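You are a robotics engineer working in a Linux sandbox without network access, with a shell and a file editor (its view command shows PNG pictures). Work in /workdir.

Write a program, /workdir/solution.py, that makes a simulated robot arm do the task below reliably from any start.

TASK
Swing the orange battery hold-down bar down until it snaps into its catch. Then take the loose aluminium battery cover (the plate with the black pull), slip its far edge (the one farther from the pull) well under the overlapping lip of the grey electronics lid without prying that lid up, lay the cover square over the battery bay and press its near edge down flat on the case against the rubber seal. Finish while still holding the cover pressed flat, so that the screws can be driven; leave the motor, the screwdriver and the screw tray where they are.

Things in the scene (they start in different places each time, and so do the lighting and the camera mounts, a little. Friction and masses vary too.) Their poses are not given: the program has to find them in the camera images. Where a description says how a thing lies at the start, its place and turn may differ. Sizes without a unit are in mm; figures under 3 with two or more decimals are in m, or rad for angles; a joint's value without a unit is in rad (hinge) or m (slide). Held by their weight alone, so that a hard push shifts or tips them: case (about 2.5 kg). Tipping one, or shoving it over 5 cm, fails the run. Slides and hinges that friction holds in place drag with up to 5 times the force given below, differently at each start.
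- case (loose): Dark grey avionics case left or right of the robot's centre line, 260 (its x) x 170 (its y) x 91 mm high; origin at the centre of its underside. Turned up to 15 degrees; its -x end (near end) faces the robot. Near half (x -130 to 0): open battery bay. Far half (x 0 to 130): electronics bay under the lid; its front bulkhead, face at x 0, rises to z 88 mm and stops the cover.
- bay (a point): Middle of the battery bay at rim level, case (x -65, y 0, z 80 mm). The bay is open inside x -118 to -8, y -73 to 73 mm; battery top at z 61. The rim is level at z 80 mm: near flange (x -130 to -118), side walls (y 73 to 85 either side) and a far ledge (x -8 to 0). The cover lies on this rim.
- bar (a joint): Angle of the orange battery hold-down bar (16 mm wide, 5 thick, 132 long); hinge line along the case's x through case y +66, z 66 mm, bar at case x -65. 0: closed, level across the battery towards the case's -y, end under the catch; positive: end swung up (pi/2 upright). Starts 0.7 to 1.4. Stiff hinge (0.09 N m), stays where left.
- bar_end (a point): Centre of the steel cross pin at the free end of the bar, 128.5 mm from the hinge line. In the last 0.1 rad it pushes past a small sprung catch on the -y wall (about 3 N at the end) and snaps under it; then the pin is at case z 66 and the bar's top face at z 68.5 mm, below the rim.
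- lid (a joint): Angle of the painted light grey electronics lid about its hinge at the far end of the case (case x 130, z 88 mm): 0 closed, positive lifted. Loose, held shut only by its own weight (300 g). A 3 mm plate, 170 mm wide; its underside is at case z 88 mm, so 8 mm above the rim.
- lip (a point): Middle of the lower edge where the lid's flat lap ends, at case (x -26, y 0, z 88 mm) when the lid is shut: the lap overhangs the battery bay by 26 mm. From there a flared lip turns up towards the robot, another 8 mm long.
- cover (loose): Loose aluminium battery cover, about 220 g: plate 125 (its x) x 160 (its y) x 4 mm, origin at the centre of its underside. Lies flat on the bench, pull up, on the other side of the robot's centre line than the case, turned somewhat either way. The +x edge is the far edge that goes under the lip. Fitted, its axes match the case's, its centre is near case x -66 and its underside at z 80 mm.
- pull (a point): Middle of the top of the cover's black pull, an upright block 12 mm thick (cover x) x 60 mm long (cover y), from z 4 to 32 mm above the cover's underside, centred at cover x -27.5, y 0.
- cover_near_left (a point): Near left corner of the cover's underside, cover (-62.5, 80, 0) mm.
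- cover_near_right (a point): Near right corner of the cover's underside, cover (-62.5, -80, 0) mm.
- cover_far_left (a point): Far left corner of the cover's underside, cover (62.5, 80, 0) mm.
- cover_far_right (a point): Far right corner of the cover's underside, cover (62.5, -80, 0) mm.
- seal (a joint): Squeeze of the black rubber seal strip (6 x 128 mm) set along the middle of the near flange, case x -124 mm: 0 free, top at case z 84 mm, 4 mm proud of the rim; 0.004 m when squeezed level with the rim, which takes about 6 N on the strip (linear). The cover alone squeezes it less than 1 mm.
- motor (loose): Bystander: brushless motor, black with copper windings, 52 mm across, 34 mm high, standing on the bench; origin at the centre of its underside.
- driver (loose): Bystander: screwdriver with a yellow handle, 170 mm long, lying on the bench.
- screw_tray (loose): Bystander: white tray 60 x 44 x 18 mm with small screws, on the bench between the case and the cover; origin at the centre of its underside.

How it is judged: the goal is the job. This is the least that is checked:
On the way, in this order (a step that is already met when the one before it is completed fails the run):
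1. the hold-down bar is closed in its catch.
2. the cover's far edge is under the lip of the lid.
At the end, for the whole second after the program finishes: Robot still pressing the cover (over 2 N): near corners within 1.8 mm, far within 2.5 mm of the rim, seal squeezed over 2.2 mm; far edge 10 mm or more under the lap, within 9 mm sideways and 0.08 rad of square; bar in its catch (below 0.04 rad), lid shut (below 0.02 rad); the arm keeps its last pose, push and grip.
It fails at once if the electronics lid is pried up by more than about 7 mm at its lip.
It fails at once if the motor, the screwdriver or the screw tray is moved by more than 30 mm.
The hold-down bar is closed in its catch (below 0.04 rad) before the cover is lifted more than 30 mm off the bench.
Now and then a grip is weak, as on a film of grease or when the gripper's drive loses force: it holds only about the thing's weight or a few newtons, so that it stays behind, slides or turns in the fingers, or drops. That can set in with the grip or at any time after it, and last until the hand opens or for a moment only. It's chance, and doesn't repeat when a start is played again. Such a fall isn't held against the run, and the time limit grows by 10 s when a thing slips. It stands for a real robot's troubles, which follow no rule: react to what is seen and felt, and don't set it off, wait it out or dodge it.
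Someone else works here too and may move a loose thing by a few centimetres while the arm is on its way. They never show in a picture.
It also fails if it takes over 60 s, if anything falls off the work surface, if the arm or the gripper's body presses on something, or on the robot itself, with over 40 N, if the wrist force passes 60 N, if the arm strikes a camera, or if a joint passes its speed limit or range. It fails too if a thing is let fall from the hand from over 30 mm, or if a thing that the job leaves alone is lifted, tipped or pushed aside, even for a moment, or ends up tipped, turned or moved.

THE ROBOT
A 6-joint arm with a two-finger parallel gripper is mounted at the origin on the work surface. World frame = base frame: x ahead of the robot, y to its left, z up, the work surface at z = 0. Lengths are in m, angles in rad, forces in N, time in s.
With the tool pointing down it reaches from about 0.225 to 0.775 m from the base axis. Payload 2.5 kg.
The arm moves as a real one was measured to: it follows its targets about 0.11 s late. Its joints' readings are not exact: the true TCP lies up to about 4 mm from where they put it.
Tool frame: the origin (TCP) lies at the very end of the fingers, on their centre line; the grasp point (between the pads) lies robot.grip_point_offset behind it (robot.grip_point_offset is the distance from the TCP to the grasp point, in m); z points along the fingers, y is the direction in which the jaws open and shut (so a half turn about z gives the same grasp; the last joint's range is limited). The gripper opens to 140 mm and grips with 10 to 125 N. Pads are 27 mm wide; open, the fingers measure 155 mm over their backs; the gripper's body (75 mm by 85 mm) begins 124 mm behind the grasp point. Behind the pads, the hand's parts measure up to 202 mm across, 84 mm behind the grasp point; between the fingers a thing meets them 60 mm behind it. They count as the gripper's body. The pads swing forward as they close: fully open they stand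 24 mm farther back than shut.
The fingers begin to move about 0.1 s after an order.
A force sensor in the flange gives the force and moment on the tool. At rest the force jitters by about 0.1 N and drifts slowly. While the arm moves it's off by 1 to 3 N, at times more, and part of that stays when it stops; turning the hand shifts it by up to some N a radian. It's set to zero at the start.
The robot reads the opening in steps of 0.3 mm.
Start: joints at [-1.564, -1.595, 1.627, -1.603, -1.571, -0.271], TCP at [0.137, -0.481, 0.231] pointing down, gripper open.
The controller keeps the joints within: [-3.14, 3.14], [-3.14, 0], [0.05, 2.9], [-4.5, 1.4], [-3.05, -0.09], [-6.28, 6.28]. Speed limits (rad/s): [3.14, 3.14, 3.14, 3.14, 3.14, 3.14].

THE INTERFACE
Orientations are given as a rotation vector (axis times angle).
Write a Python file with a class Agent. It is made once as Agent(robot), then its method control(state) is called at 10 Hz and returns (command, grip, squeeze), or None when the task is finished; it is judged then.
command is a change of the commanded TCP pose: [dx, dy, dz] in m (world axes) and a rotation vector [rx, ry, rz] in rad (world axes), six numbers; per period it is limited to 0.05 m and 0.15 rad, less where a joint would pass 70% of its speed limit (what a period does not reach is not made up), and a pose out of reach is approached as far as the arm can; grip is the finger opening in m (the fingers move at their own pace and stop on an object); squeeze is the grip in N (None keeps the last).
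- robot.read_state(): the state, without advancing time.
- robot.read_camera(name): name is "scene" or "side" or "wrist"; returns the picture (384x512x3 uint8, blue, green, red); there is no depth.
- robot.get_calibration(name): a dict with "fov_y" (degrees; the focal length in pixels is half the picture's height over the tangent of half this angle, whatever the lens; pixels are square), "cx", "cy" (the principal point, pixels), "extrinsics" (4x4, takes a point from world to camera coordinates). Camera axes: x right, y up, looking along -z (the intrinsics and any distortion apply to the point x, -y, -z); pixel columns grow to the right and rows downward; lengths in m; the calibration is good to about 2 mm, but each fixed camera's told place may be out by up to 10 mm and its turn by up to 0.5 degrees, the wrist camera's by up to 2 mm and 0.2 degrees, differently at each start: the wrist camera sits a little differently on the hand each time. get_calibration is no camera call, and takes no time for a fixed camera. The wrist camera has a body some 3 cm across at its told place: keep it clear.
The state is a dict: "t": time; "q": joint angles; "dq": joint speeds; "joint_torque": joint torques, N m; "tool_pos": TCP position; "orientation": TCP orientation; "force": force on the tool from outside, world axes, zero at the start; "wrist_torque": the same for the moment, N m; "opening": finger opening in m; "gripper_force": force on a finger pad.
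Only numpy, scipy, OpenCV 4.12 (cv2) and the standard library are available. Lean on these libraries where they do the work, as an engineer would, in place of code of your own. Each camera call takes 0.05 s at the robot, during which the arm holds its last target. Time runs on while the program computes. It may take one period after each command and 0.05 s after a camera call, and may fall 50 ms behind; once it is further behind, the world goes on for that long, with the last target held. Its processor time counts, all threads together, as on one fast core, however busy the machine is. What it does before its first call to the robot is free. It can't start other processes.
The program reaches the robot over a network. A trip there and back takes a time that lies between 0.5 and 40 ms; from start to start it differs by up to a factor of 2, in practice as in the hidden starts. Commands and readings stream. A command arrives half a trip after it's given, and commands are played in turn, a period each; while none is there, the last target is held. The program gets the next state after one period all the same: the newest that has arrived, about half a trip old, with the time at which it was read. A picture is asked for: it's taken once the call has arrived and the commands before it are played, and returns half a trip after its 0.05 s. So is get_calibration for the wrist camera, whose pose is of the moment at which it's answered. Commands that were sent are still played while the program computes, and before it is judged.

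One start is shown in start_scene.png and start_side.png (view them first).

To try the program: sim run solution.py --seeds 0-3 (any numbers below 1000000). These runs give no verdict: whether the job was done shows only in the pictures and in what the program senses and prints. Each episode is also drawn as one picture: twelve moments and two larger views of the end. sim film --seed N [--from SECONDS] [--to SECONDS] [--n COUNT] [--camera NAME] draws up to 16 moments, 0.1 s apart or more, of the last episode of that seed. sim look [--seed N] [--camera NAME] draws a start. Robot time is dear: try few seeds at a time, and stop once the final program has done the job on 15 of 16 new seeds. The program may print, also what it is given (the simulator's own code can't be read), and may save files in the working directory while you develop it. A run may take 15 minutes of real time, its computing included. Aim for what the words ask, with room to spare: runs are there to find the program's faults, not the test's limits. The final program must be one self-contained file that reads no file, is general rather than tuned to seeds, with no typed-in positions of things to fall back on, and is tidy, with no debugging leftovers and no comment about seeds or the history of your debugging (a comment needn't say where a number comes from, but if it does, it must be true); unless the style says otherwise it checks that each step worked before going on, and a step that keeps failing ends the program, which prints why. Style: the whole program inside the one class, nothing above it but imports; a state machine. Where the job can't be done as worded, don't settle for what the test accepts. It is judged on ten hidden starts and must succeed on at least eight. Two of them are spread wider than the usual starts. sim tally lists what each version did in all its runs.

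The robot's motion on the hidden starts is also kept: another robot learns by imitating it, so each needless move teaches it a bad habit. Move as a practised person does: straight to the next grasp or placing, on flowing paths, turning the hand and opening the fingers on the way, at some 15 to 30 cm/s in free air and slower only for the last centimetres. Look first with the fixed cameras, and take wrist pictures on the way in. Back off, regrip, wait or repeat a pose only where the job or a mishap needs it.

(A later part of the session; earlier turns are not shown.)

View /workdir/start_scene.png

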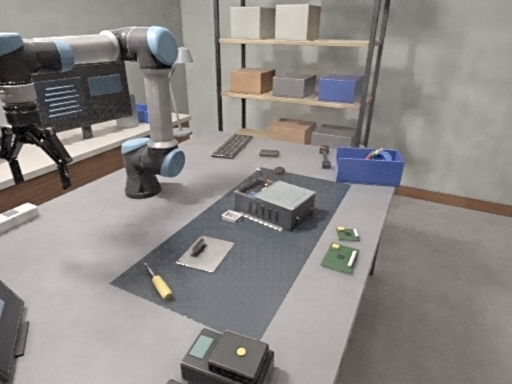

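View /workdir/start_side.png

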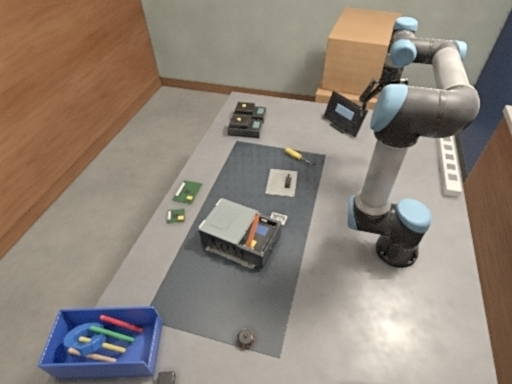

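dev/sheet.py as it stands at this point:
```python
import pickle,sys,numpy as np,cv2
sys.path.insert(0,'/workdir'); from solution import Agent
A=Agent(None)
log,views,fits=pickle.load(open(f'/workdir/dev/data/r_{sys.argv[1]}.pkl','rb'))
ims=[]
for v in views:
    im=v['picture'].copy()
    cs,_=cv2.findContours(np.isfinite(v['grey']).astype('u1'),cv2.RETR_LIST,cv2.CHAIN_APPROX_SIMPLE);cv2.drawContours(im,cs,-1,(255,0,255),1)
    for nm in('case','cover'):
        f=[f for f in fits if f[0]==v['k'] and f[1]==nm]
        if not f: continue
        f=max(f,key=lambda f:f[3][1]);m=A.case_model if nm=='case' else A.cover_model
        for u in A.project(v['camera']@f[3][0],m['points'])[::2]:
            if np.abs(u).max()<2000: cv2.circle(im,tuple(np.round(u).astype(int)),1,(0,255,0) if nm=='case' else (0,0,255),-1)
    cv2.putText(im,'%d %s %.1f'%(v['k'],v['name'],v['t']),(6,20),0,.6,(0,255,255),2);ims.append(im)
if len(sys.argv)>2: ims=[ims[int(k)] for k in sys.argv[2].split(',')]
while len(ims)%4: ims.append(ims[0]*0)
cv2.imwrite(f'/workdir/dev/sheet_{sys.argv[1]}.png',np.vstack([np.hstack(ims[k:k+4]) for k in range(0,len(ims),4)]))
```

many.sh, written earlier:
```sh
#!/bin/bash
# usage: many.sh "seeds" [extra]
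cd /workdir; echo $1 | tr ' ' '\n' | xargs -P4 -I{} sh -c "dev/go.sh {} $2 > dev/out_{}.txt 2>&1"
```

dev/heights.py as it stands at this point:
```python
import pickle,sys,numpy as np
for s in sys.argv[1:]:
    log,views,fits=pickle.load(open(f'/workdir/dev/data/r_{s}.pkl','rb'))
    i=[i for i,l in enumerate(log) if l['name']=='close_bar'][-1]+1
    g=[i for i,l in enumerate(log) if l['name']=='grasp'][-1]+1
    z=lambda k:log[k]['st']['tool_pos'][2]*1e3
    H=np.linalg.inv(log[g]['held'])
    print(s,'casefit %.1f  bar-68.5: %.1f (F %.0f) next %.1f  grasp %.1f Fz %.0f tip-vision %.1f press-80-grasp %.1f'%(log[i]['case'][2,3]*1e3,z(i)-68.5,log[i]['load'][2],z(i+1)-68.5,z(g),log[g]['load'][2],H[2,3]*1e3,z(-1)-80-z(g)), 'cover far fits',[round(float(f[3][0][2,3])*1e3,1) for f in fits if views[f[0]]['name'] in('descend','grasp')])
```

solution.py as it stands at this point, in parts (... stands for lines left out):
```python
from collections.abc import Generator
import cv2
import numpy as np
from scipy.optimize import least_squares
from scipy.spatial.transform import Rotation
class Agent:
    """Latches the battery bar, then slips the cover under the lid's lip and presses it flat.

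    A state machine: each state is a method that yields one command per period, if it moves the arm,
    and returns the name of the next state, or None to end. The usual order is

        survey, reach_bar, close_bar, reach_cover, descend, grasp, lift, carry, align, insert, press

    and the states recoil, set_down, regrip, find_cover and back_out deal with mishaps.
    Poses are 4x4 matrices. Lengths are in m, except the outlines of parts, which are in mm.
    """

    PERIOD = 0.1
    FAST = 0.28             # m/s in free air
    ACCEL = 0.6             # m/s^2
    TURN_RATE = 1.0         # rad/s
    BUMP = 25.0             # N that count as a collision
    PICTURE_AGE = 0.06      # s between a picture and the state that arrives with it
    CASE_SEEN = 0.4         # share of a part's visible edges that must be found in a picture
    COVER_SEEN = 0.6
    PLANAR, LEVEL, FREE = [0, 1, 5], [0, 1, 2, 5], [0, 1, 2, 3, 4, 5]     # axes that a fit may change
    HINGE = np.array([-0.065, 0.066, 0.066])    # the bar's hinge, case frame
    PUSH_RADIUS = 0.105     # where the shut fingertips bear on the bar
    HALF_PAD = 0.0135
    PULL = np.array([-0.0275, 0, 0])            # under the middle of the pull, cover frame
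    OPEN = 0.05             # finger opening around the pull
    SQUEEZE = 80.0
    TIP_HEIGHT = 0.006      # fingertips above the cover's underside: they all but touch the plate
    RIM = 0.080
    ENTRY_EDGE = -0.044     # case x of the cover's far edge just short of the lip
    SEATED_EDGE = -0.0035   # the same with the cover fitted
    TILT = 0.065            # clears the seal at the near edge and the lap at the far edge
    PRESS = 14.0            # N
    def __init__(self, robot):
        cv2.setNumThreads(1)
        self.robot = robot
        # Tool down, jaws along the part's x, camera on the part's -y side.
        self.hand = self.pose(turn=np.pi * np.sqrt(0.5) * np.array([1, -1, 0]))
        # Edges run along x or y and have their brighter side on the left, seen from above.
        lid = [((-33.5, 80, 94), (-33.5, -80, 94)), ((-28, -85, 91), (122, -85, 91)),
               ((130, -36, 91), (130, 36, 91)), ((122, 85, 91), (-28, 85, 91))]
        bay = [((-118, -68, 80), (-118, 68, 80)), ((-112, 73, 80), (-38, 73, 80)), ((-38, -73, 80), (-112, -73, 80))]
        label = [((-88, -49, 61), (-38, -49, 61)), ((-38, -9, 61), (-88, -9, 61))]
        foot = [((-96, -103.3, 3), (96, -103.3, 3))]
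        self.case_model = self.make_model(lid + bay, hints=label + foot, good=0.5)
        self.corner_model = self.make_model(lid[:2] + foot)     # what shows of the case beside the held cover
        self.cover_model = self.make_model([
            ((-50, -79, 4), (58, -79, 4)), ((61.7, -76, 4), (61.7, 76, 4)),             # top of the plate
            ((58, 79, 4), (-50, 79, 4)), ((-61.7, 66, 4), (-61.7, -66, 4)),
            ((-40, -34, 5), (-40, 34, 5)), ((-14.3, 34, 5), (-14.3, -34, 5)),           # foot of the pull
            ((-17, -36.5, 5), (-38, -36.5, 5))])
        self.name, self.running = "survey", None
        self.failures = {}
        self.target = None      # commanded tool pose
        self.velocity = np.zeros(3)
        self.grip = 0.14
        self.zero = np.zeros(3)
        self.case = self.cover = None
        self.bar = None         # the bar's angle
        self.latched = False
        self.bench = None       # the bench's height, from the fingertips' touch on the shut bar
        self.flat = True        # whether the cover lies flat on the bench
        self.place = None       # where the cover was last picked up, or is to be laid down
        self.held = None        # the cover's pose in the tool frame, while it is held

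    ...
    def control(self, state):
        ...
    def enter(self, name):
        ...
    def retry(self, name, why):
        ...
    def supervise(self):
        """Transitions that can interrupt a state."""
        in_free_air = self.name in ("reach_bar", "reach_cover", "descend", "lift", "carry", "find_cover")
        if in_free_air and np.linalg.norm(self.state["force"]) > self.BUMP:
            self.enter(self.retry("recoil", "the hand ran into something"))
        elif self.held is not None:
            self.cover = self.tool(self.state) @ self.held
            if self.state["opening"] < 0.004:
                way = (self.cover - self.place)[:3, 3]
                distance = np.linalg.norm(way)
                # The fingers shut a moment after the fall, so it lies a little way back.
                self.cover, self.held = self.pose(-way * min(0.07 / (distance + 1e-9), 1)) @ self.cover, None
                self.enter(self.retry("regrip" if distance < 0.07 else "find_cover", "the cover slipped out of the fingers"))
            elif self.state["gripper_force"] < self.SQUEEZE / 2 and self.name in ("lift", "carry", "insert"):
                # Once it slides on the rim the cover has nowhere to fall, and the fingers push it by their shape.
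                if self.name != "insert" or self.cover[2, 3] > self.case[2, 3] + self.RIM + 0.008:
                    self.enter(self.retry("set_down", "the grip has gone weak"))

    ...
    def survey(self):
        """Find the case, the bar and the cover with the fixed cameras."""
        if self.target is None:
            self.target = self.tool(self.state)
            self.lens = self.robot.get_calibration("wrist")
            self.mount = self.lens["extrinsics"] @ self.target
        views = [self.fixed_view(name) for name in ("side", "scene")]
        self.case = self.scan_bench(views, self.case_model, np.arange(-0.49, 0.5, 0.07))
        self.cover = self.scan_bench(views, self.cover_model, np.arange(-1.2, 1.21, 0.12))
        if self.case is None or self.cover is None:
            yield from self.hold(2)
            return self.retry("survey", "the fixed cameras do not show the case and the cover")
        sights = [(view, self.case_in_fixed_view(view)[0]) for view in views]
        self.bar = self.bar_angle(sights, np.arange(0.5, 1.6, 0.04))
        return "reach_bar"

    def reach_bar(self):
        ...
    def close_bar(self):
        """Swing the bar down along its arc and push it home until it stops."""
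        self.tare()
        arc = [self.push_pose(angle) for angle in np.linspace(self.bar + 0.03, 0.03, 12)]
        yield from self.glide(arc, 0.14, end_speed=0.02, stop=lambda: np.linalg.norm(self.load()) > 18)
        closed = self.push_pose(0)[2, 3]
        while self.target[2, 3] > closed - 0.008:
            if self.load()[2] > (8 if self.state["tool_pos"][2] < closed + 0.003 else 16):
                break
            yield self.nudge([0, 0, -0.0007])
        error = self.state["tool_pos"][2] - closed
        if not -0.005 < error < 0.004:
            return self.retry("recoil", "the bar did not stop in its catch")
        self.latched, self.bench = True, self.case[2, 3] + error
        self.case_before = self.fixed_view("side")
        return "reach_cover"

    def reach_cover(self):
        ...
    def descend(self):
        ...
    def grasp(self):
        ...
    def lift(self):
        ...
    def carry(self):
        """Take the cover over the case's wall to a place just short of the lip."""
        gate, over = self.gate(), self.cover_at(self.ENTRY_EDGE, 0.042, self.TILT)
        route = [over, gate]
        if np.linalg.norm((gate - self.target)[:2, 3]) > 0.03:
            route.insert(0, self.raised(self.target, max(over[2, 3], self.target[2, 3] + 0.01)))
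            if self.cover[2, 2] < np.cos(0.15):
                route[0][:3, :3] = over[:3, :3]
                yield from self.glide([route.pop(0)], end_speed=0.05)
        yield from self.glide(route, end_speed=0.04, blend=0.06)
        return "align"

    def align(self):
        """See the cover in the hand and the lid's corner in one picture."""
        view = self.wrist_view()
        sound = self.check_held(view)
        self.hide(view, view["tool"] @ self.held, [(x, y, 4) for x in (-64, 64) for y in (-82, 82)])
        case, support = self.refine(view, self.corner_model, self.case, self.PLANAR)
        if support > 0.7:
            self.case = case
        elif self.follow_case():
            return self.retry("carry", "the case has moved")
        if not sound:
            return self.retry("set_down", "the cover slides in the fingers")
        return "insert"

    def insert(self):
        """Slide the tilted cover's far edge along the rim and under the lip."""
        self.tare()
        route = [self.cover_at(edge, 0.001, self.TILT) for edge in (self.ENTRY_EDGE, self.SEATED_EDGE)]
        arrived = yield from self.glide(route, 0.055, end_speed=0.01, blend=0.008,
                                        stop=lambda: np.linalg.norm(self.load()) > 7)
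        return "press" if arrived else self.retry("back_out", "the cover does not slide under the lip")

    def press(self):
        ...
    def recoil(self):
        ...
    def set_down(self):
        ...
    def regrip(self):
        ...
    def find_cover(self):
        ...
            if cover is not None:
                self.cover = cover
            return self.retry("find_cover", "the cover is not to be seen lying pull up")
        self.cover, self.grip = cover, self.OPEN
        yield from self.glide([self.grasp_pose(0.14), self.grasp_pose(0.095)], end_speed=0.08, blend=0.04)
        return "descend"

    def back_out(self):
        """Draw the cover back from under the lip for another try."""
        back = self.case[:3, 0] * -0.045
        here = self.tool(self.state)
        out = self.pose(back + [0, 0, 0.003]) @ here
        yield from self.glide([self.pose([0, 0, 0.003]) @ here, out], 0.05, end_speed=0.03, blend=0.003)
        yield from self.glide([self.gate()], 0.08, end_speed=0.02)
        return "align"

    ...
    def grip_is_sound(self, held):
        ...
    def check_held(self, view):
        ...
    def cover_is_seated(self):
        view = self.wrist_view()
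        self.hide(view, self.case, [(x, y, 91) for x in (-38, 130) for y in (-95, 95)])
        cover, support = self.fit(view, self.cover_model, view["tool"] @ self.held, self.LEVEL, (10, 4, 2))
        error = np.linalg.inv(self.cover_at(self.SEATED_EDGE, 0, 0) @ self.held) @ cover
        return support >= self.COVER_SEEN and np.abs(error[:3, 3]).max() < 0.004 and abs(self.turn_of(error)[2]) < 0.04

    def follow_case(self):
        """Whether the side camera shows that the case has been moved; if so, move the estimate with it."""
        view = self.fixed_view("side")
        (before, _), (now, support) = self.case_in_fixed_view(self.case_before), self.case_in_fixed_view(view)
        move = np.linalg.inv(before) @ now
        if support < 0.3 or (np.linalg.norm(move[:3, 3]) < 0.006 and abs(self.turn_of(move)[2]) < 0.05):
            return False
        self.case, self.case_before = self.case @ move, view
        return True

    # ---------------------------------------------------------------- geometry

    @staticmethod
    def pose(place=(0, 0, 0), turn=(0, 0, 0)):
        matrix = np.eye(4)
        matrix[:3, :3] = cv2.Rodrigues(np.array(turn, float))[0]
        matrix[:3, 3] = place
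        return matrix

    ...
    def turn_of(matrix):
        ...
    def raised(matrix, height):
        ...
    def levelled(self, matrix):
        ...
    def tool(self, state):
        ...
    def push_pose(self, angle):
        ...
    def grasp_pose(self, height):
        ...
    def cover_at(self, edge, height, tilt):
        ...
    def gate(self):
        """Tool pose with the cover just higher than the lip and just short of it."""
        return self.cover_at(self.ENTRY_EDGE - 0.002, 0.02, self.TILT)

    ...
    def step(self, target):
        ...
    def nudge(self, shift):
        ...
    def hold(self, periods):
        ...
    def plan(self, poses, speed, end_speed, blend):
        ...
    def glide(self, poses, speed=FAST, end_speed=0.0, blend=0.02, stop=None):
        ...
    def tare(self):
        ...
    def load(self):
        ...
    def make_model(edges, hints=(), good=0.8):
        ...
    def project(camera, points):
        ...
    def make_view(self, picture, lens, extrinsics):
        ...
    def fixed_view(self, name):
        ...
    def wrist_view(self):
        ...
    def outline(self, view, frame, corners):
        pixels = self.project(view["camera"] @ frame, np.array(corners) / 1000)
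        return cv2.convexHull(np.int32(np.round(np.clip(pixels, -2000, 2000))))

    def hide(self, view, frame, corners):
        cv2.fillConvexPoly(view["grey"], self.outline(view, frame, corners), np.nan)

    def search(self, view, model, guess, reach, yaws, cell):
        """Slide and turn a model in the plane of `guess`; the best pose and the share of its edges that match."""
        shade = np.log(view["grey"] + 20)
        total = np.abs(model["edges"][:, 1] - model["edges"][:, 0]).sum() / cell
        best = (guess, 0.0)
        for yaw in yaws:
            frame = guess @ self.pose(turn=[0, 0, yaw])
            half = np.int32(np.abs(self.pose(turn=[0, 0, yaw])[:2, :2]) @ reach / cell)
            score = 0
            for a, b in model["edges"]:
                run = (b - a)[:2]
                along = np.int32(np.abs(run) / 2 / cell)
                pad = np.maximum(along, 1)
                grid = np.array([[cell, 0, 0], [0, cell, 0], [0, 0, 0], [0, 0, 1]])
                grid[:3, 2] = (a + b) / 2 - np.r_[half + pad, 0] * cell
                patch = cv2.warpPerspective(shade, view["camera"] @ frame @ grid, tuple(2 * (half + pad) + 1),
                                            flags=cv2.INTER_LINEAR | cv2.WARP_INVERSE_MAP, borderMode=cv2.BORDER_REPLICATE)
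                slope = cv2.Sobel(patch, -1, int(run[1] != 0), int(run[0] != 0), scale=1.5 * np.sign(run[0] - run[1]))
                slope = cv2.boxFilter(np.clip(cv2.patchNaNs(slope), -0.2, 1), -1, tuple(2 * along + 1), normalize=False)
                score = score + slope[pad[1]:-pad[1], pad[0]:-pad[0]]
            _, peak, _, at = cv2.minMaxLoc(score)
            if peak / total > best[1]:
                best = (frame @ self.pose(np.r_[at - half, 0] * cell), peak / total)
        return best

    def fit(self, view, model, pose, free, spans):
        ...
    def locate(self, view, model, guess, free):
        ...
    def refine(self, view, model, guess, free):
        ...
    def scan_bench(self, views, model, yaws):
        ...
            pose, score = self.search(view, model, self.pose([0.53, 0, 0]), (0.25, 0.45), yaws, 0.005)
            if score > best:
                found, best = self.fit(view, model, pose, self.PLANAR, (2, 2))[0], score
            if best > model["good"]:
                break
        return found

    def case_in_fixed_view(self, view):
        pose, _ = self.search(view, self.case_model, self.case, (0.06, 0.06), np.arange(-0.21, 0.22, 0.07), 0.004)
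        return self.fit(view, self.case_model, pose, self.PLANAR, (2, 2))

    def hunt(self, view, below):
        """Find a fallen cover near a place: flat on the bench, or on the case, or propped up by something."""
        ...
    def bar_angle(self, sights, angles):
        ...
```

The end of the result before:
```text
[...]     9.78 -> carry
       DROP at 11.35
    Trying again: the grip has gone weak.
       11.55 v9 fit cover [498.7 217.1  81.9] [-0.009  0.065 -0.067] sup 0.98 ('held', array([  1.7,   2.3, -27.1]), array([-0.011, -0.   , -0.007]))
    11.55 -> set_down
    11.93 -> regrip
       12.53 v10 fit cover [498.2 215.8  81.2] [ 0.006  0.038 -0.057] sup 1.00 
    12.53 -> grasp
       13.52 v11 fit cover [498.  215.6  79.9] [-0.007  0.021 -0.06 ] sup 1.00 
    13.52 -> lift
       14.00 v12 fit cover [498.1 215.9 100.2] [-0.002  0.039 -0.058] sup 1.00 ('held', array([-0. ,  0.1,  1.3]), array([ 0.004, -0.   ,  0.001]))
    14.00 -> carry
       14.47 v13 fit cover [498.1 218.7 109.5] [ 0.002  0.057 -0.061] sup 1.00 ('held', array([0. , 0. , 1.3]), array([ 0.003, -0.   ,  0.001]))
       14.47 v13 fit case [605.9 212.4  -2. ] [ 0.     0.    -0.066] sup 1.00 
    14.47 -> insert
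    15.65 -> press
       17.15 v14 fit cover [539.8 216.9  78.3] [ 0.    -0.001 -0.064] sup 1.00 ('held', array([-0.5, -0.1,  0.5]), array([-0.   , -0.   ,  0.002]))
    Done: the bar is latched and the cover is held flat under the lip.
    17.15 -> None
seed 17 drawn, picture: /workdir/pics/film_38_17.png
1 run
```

```bash
cd /workdir; grep "fit case" dev/out_15.txt; python3 dev/sheet.py 15 2,3,4,14,15,16,17,18
```

View /workdir/dev/sheet_15.png

```text
       0.00 v0 fit case [552.  247.8   0. ] [ 0.     0.    -0.235] sup 0.62 
       0.00 v0 fit case [552.  247.8   0. ] [ 0.     0.    -0.234] sup 0.63 
       0.00 v1 fit case [562.6 241.4   0. ] [ 0.     0.    -0.303] sup 0.59 
       4.02 v2 fit case [561.1 239.3  -2.1] [ 0.     0.    -0.232] sup 0.68 
       4.71 v3 fit case [561.5 239.5  -2.1] [ 0.     0.    -0.231] sup 0.58 
       16.55 v14 fit case [561.2 239.9  -2.2] [ 0.     0.    -0.233] sup 0.18 
       6.70 v4 fit case [552.5 246.3  -2.2] [ 0.     0.    -0.235] sup 0.64 
       16.55 v15 fit case [561.6 244.6  -2.2] [ 0.     0.    -0.241] sup 0.43 
       17.23 v16 fit case [567.5 238.7  -2.2] [ 0.     0.    -0.231] sup 0.17 
       16.55 v15 fit case [561.6 244.7  -2.2] [ 0.     0.    -0.241] sup 0.42 
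       17.23 v17 fit case [551.2 246.2  -2.2] [ 0.     0.    -0.222] sup 0.26
```

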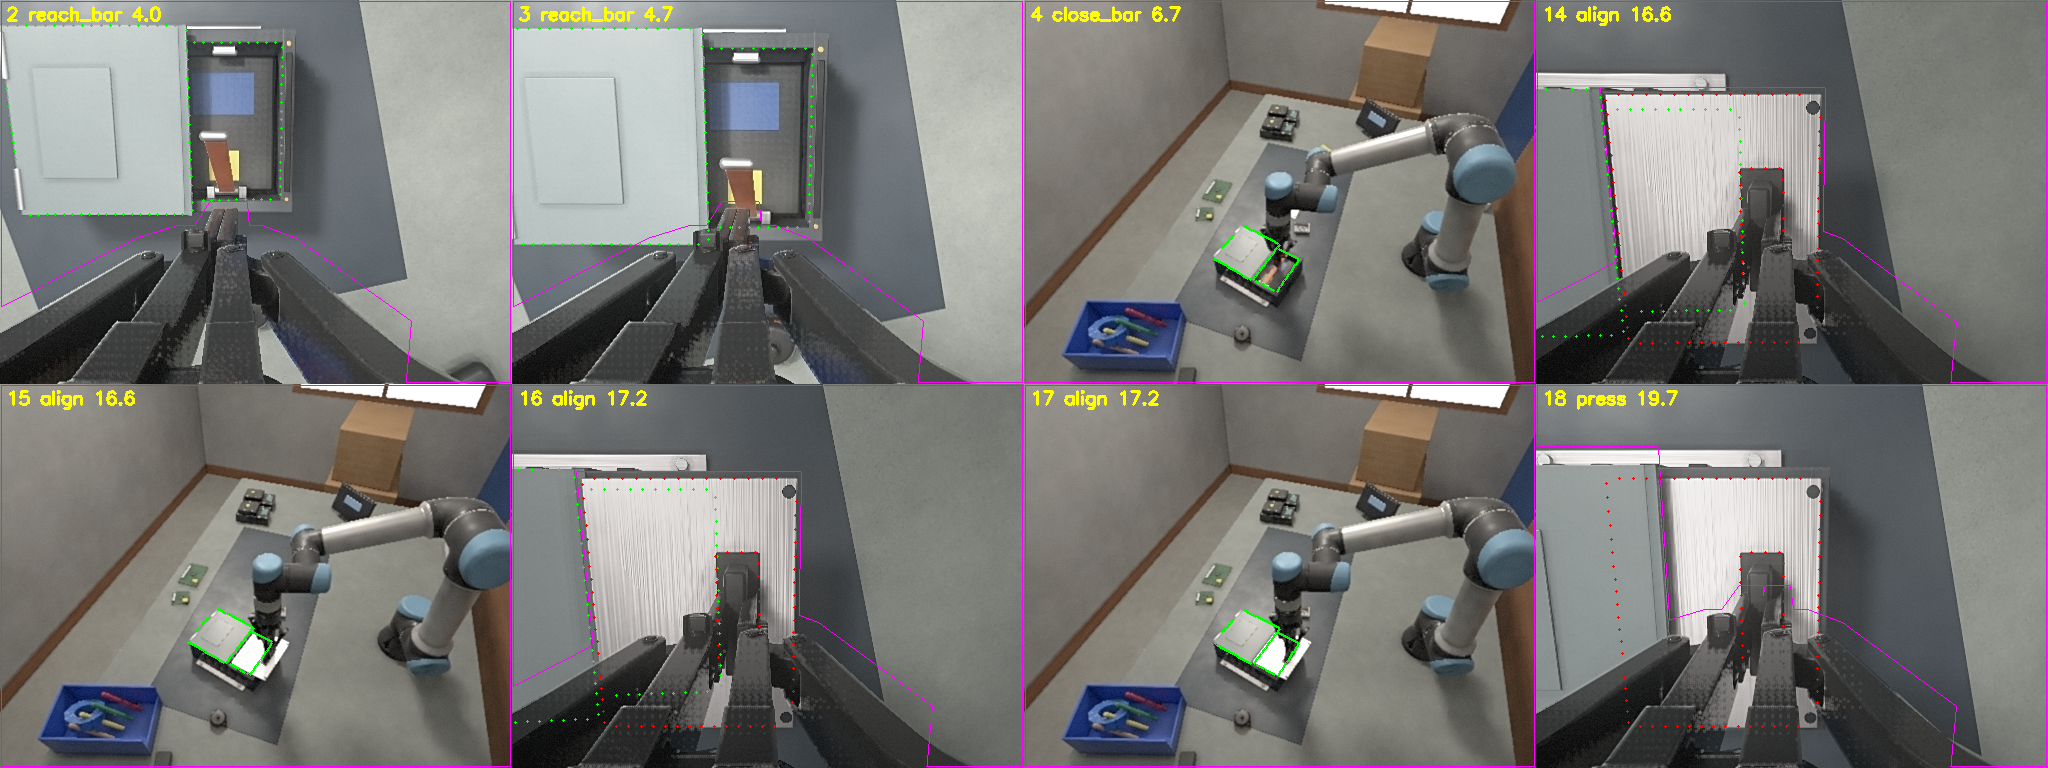

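```bash
cd /workdir; python3 - <<'E'
s=open('solution.py').read()
def rep(a,b):
    global s
    assert s.count(a)==1,(a,s.count(a)); s=s.replace(a,b)
def between(a,b,new):
    global s
    i=s.index(a);j=s.index(b,i);s=s[:i]+new+s[j:]
rep("self.ENTRY_EDGE - 0.002, 0.02,","self.ENTRY_EDGE - 0.007, 0.019,")
rep("self.cover_at(self.ENTRY_EDGE, 0.042, self.TILT)","self.pose([0, 0, 0.023]) @ self.gate()")
rep("for x in (-64, 64) for y in (-82, 82)","for x in (-63, 63) for y in (-81, 81)")
rep("        self.cover_model =","        self.lid_model = self.make_model(lid[1:])               # the edges that the cover never comes near\n        self.cover_model =")
between("    def follow_case","    # ---------------------------------------------------------------- geometry",'''    def follow_case(self):
        """Whether the side camera shows that the case has been moved; if so, move the estimate with it."""
        view = self.fixed_view("side")
        self.hide(view, self.cover, [(x, y, 4) for x in (-80, 80) for y in (-100, 100)])
        before, _ = self.in_fixed_view(self.case_before, self.case_model)
        before, _ = self.fit(self.case_before, self.lid_model, before, self.PLANAR, (2, 2))
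        now, support = self.in_fixed_view(view, self.lid_model)
        move = np.linalg.inv(before) @ now
        if support < self.CASE_SEEN or np.linalg.norm(move[:3, 3]) < 0.009:
            return False
        self.case, self.case_before = self.case @ move, view
        return True

''')
between("    def case_in_fixed_view","    def hunt",'''    def in_fixed_view(self, view, model):
        """The case's pose as one fixed camera sees it, with that camera's own offset."""
        pose, _ = self.search(view, model, self.case, (0.06, 0.06), np.arange(-0.2, 0.21, 0.05), 0.004)
        return self.fit(view, model, pose, self.PLANAR, (2, 2))

''')
rep("self.case_in_fixed_view(view)[0]","self.in_fixed_view(view, self.case_model)[0]")
rep('''        before, _ = self.in_fixed_view(self.case_before, self.case_model)
        before, _ = self.fit(self.case_before, self.lid_model, before, self.PLANAR, (2, 2))
''','''        before, _ = self.in_fixed_view(self.case_before, self.lid_model)
''')
open('solution.py','w').write(s)
E
cat > dev/sidechk.py <<'E'
_al=Agent.align
def _a(s):
    keep=s.case.copy(),s.case_before
    print('   side check: moved =',s.follow_case()); s.case,s.case_before=keep
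    if TAG in('20','21') and not hasattr(s,'_f'):
        pass
    return _al(s)
Agent.align=_a
E
python3 - <<'E'
import pickle,numpy as np,sys
sys.path.insert(0,'/workdir');from solution import Agent
np.set_printoptions(precision=3,suppress=True,linewidth=200)
A=Agent(None);rng=np.random.default_rng(0)
for s in range(3,18):
    try: log,views,fits=pickle.load(open(f'/workdir/dev/data/r_{s}.pkl','rb'))
    except: continue
    T=log[-1]['case'];vs=[views[0]]+[v for v in views if 'tool' not in v and v['name'] in('close_bar','align')];o=[]
    A.case=T;ref=A.in_fixed_view(vs[0],A.lid_model)[0]
    for v in vs[1:]:
        if v['name']=='align':
            l=[l for l in log if l['st']['t']==v['t']][0];A.hide(v,A.tool(l['st'])@l['held'],[(x,y,4) for x in(-80,80) for y in(-100,100)])
        e=[]
        for k in range(8):
            A.case=T@A.pose([*rng.uniform(-.03,.03,2),0],[0,0,rng.uniform(-.1,.1)]);p,u=A.in_fixed_view(v,A.lid_model);m=np.linalg.inv(ref)@p;e.append([*np.abs(m[:2,3])*1e3,abs(A.turn_of(m)[2]),-u])
        o.append(np.max(e,0))
    print(s,*o)
E
```

```text
3 [ 0.317  7.193  0.05  -0.526]
4 [48.692  0.298  0.004 -0.632]
5 [ 0.08   0.795  0.011 -0.987]
6 [ 0.195  0.427  0.004 -0.882]
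7 [ 0.128  0.731  0.009 -0.934]
8 [ 0.113  0.162  0.001 -0.947]
9 [ 0.183  0.362  0.003 -0.987]
10 [ 0.018  0.539  0.005 -0.829]
11 [ 0.115  0.453  0.005 -0.842]
12 [ 0.078  0.545  0.007 -0.579]
13 [ 0.033  0.308  0.003 -1.   ]
14 [ 0.083  0.25   0.004 -0.934]
15 [ 0.058  0.556  0.004 -0.763] [ 0.057  0.131  0.    -0.947] [ 0.04   0.183  0.001 -0.947]
16 [ 0.412  5.558  0.021 -0.671]
17 [ 0.104  3.377  0.006 -0.789]
```

```bash
cd /workdir; python3 - <<'E'
s=open('solution.py').read()
def rep(a,b):
    global s
    assert s.count(a)==1,(a,s.count(a)); s=s.replace(a,b)
rep('''        before, _ = self.in_fixed_view(self.case_before, self.lid_model)
        now, support = self.in_fixed_view(view, self.lid_model)
''','''        (before, now), supports = zip(*(self.in_fixed_view(v, self.lid_model) for v in (self.case_before, view)))
''')
rep("if support < self.CASE_SEEN or np.linalg.norm(move[:3, 3]) < 0.009:","if min(supports) < 0.7 or np.linalg.norm(move[:3, 3]) < 0.009:")
rep("        if support > 0.7:","        if support > 0.6:")
open('solution.py','w').write(s)
E
cat > dev/shift.py <<'E'
# pretend the case was moved during the carry: corrupt the belief and the side camera's reference alike
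_carry=Agent.carry
def _c(s):
    if not hasattr(s,'_f'):
        s._f=1; D=s.case@s.pose({'18':[.02,.015,0],'19':[-.015,-.02,0]}[TAG],[0,0,.06])@np.linalg.inv(s.case)
        print('   true case',np.round(s.case[:3,3]*1e3,1))
        s.case=D@s.case; s.case_before=dict(s.case_before,camera=s.case_before['camera']@np.linalg.inv(D))
    return _carry(s)
Agent.carry=_c
E
dev/many.sh "18 19" dev/shift.py; for s in 18 19; do grep -v "v[0-8] fit\|  bar" dev/out_$s.txt | sed -n '1,2p;10,$p'| cut -c1-190; done
```

```text
seed 18: ran (16.47 s, 0.12 s of it while the program computed)
  peaks (forces smoothed over 0.04 s; joint_speed as a share of its limit): {'wrist_N': 19.67, 'joint_speed': 0.31}; upsets: ['cover was moved 35 mm at 7.4 s']
       true case [611.2 -99.3  -1.7]
    10.19 -> carry
       11.88 v9 fit cover [523.6 -67.5 108.7] [ 0.012  0.064 -0.157] sup 1.00 ('held', array([-0. , -0.1,  0.2]), array([ 0.007,  0.   , -0.001]))
       11.88 v9 fit case [633.  -88.8  -1.7] [ 0.     0.    -0.157] sup 0.00 
       11.88 v10 fit case [609.1 -83.9  -1.7] [ 0.     0.    -0.215] sup 0.95 
    Trying again: the case has moved.
       12.68 v11 fit cover [502.9 -74.5 108. ] [ 0.015  0.064 -0.208] sup 1.00 ('held', array([-0. ,  0.1,  0.6]), array([0.008, 0.   , 0.   ]))
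       12.68 v11 fit case [611.  -98.3  -1.7] [ 0.     0.    -0.214] sup 0.91 
    12.68 -> insert
    13.87 -> press
       15.07 v12 fit cover [546.6 -84.3  79. ] [-0.    -0.001 -0.214] sup 1.00 ('held', array([-0.1,  0.1,  0.2]), array([-0., -0., -0.]))
    Done: the bar is latched and the cover is held flat under the lip.
    15.07 -> None
seed 18 drawn, picture: /workdir/pics/film_40_18.png
1 run
seed 19: ran (15.9 s, 0.12 s of it while the program computed)
  peaks (forces smoothed over 0.04 s; joint_speed as a share of its limit): {'wrist_N': 20.07, 'joint_speed': 0.35}
       true case [ 487.6 -284.7   -3.6]
    9.47 -> carry
       12.26 v9 fit cover [ 358.  -277.7  106.5] [ 0.002  0.066 -0.168] sup 0.97 ('held', array([ 0.3,  0.2, -0.5]), array([-0.003,  0.   , -0.003]))
       12.26 v9 fit case [ 463.8 -293.8   -3.6] [ 0.     0.    -0.195] sup 0.00 
       12.26 v10 fit case [ 501.1 -280.1   -3.6] [ 0.     0.    -0.221] sup 0.70 
    12.26 -> insert
    13.51 -> press
       14.51 v11 fit cover [ 403.6 -290.    77.3] [-0.001 -0.001 -0.164] sup 1.00 ('held', array([0. , 0.2, 0.2]), array([0.   , 0.   , 0.002]))
    Done: the bar is latched and the cover is held flat under the lip.
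    14.51 -> None
seed 19 drawn, picture: /workdir/pics/film_41_19.png
1 run
```

```bash
cd /workdir; python3 - <<'E'
s=open('solution.py').read()
def rep(a,b):
    global s
    assert s.count(a)==1,(a,s.count(a)); s=s.replace(a,b)
def between(a,b,new):
    global s
    i=s.index(a);j=s.index(b,i);s=s[:i]+new+s[j:]
between("    def follow_case","    # ---------------------------------------------------------------- geometry","")
rep("        self.lid_model = self.make_model(lid[1:])               # the edges that the cover never comes near\n","")
rep('        self.case_before = self.fixed_view("side")\n',"")
rep("set_down, regrip, find_cover and back_out deal","set_down, regrip, find_cover, find_case and back_out deal")
between("    def align(self):","    def insert",'''    def align(self):
        """See the cover in the hand and the case's corner in one picture."""
        view = self.wrist_view()
        if not self.check_held(view):
            return self.retry("set_down", "the cover slides in the fingers")
        self.hide_cover(view)
        case, support = self.refine(view, self.corner_model, self.case, self.PLANAR)
        if support < 0.55:
            return self.retry("find_case", "the lip is not where it was")
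        self.case = case
        return "insert"

''')
rep("    def back_out(self):",'''    def find_case(self):
        """Rise with the cover until the case's side shows beside it, and locate the case anew."""
        lookout = self.case @ self.pose([-0.09, 0.04, 0.22]) @ self.hand
        yield from self.glide([self.raised(self.target, 0.16), lookout], blend=0.04)
        yield from self.hold(2)
        view = self.wrist_view()
        self.hide_cover(view)
        case, support = self.locate(view, self.case_model, self.case, self.PLANAR)
        if support < self.CASE_SEEN:
            return self.retry("find_case", "the wrist camera does not find the case")
        self.case = case
        yield from self.glide([self.pose([0, 0, 0.03]) @ self.gate(), self.gate()], end_speed=0.04)
        return "align"

    def back_out(self):''')
rep("    def search(self,",'''    def hide_cover(self, view):
        self.hide(view, view["tool"] @ self.held, [(x, y, 4) for x in (-63, 63) for y in (-81, 81)])

    def search(self,''')
rep("def in_fixed_view(self, view, model):","def case_in_fixed_view(self, view):")
rep('''self.search(view, model, self.case, (0.06, 0.06), np.arange(-0.2, 0.21, 0.05), 0.004)
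        return self.fit(view, model, pose, self.PLANAR, (2, 2))''','''self.search(view, self.case_model, self.case, (0.04, 0.04), (-0.05, 0, 0.05), 0.004)
        return self.fit(view, self.case_model, pose, self.PLANAR, (2, 2))[0]''')
rep("self.in_fixed_view(view, self.case_model)[0]","self.case_in_fixed_view(view)")
rep('''"lift", "carry", "find_cover")''','''"lift", "carry",
                                    "find_cover", "find_case")''')
rep('''in ("lift", "carry", "insert"):''','''in ("lift", "carry", "find_case", "insert"):''')
open('solution.py','w').write(s)
E
cat > dev/shift.py <<'E'
_carry=Agent.carry
def _c(s):
    if not hasattr(s,'_f'):
        s._f=1; print('   true case',np.round(s.case[:3,3]*1e3,1))
        s.case=s.case@s.pose({'18':[.025,.02,0],'19':[-.02,-.025,0],'20':[0,.018,0]}[TAG],[0,0,.06*(TAG!='20')])
    return _carry(s)
Agent.carry=_c
E
dev/many.sh "18 19 20" dev/shift.py; for s in 18 19 20; do grep -v "v[0-7] fit\|  bar" dev/out_$s.txt | sed -n '1,2p;10,$p'| cut -c1-190; done
```

```text
seed 18: ran (17.97 s, 0.1 s of it while the program computed)
  peaks (forces smoothed over 0.04 s; joint_speed as a share of its limit): {'wrist_N': 16.21, 'joint_speed': 0.31}; upsets: ['cover was moved 35 mm at 7.3 s']
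       true case [611.2 -99.3  -1.7]
    10.07 -> carry
       11.77 v8 fit cover [529.7 -63.4 109.2] [ 0.014  0.064 -0.157] sup 1.00 ('held', array([-0. , -0. ,  0.3]), array([ 0.009,  0.   , -0.001]))
       11.77 v8 fit case [638.9 -91.1  -1.7] [ 0.     0.    -0.172] sup 0.00 
    Trying again: the lip is not where it was.
    11.77 -> find_case
       13.06 v9 fit case [610.8 -99.   -1.7] [ 0.     0.    -0.214] sup 0.79 
       14.16 v10 fit cover [500.4 -74.7 110.3] [ 0.016  0.063 -0.214] sup 1.00 ('held', array([-0. ,  0.1,  0.7]), array([ 0.009,  0.   , -0.001]))
       14.16 v10 fit case [611.  -98.5  -1.7] [ 0.     0.    -0.214] sup 0.90 
    14.16 -> insert
    15.36 -> press
       16.56 v11 fit cover [546.6 -84.3  78.9] [-0.    -0.001 -0.214] sup 1.00 ('held', array([-0.1,  0.1,  0.2]), array([-0.,  0.,  0.]))
    Done: the bar is latched and the cover is held flat under the lip.
    16.56 -> None
seed 18 drawn, picture: /workdir/pics/film_44_18.png
1 run
seed 19: ran (18.64 s, 0.08 s of it while the program computed)
  peaks (forces smoothed over 0.04 s; joint_speed as a share of its limit): {'wrist_N': 15.86, 'joint_speed': 0.34}
       true case [ 487.6 -284.7   -3.6]
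    9.35 -> carry
       12.13 v8 fit cover [ 352.  -281.7  106. ] [ 0.003  0.066 -0.168] sup 1.00 ('held', array([ 0.3,  0.2, -0.5]), array([-0.003,  0.   , -0.003]))
       12.13 v8 fit case [ 462.5 -304.7   -3.6] [ 0.     0.    -0.165] sup 0.00 
    Trying again: the lip is not where it was.
    12.13 -> find_case
       13.42 v9 fit case [ 488.7 -283.6   -3.6] [ 0.     0.    -0.236] sup 0.17 
    Trying again: the wrist camera does not find the case.
       14.69 v10 fit case [ 488.8 -283.6   -3.6] [ 0.     0.    -0.236] sup 0.17 
    Trying again: the wrist camera does not find the case.
       15.97 v11 fit case [ 488.8 -283.6   -3.6] [ 0.     0.    -0.237] sup 0.17 
    Trying again: the wrist camera does not find the case.
       17.25 v12 fit case [ 488.8 -283.6   -3.6] [ 0.     0.    -0.236] sup 0.17 
    Stopped: the wrist camera does not find the case.
    17.25 -> None
seed 19 drawn, picture: /workdir/pics/film_43_19.png
1 run
seed 20: ran (17.46 s, 0.08 s of it while the program computed)
  peaks (forces smoothed over 0.04 s; joint_speed as a share of its limit): {'wrist_N': 16.84, 'joint_speed': 0.26}; upsets: ['cover was moved 26 mm at 6.3 s']
       true case [ 530.6 -215.5   -2. ]
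    9.35 -> carry
       11.33 v8 fit cover [ 417.5 -195.6  108.5] [0.007 0.065 0.018] sup 1.00 ('held', array([ 0. , -0.1,  0.4]), array([ 0.007,  0.   , -0.   ]))
       11.33 v8 fit case [ 529.6 -188.4   -2. ] [0.    0.    0.014] sup 0.17 
    Trying again: the lip is not where it was.
    11.33 -> find_case
       12.62 v9 fit case [ 530.3 -215.    -2. ] [0.    0.    0.017] sup 1.00 
       13.69 v10 fit cover [ 417.  -216.5  109.7] [0.01  0.065 0.017] sup 1.00 ('held', array([-0. , -0. ,  0.5]), array([0.009, 0.   , 0.001]))
       13.69 v10 fit case [ 530.3 -214.5   -2. ] [0.    0.    0.015] sup 0.90 
    13.69 -> insert
    14.87 -> press
       16.07 v11 fit cover [ 464.4 -215.4   78.2] [-0.001 -0.001  0.016] sup 1.00 ('held', array([ 0. ,  0.1, -0. ]), array([0.   , 0.   , 0.001]))
    Done: the bar is latched and the cover is held flat under the lip.
    16.07 -> None
seed 20 drawn, picture: /workdir/pics/film_42_20.png
1 run
```

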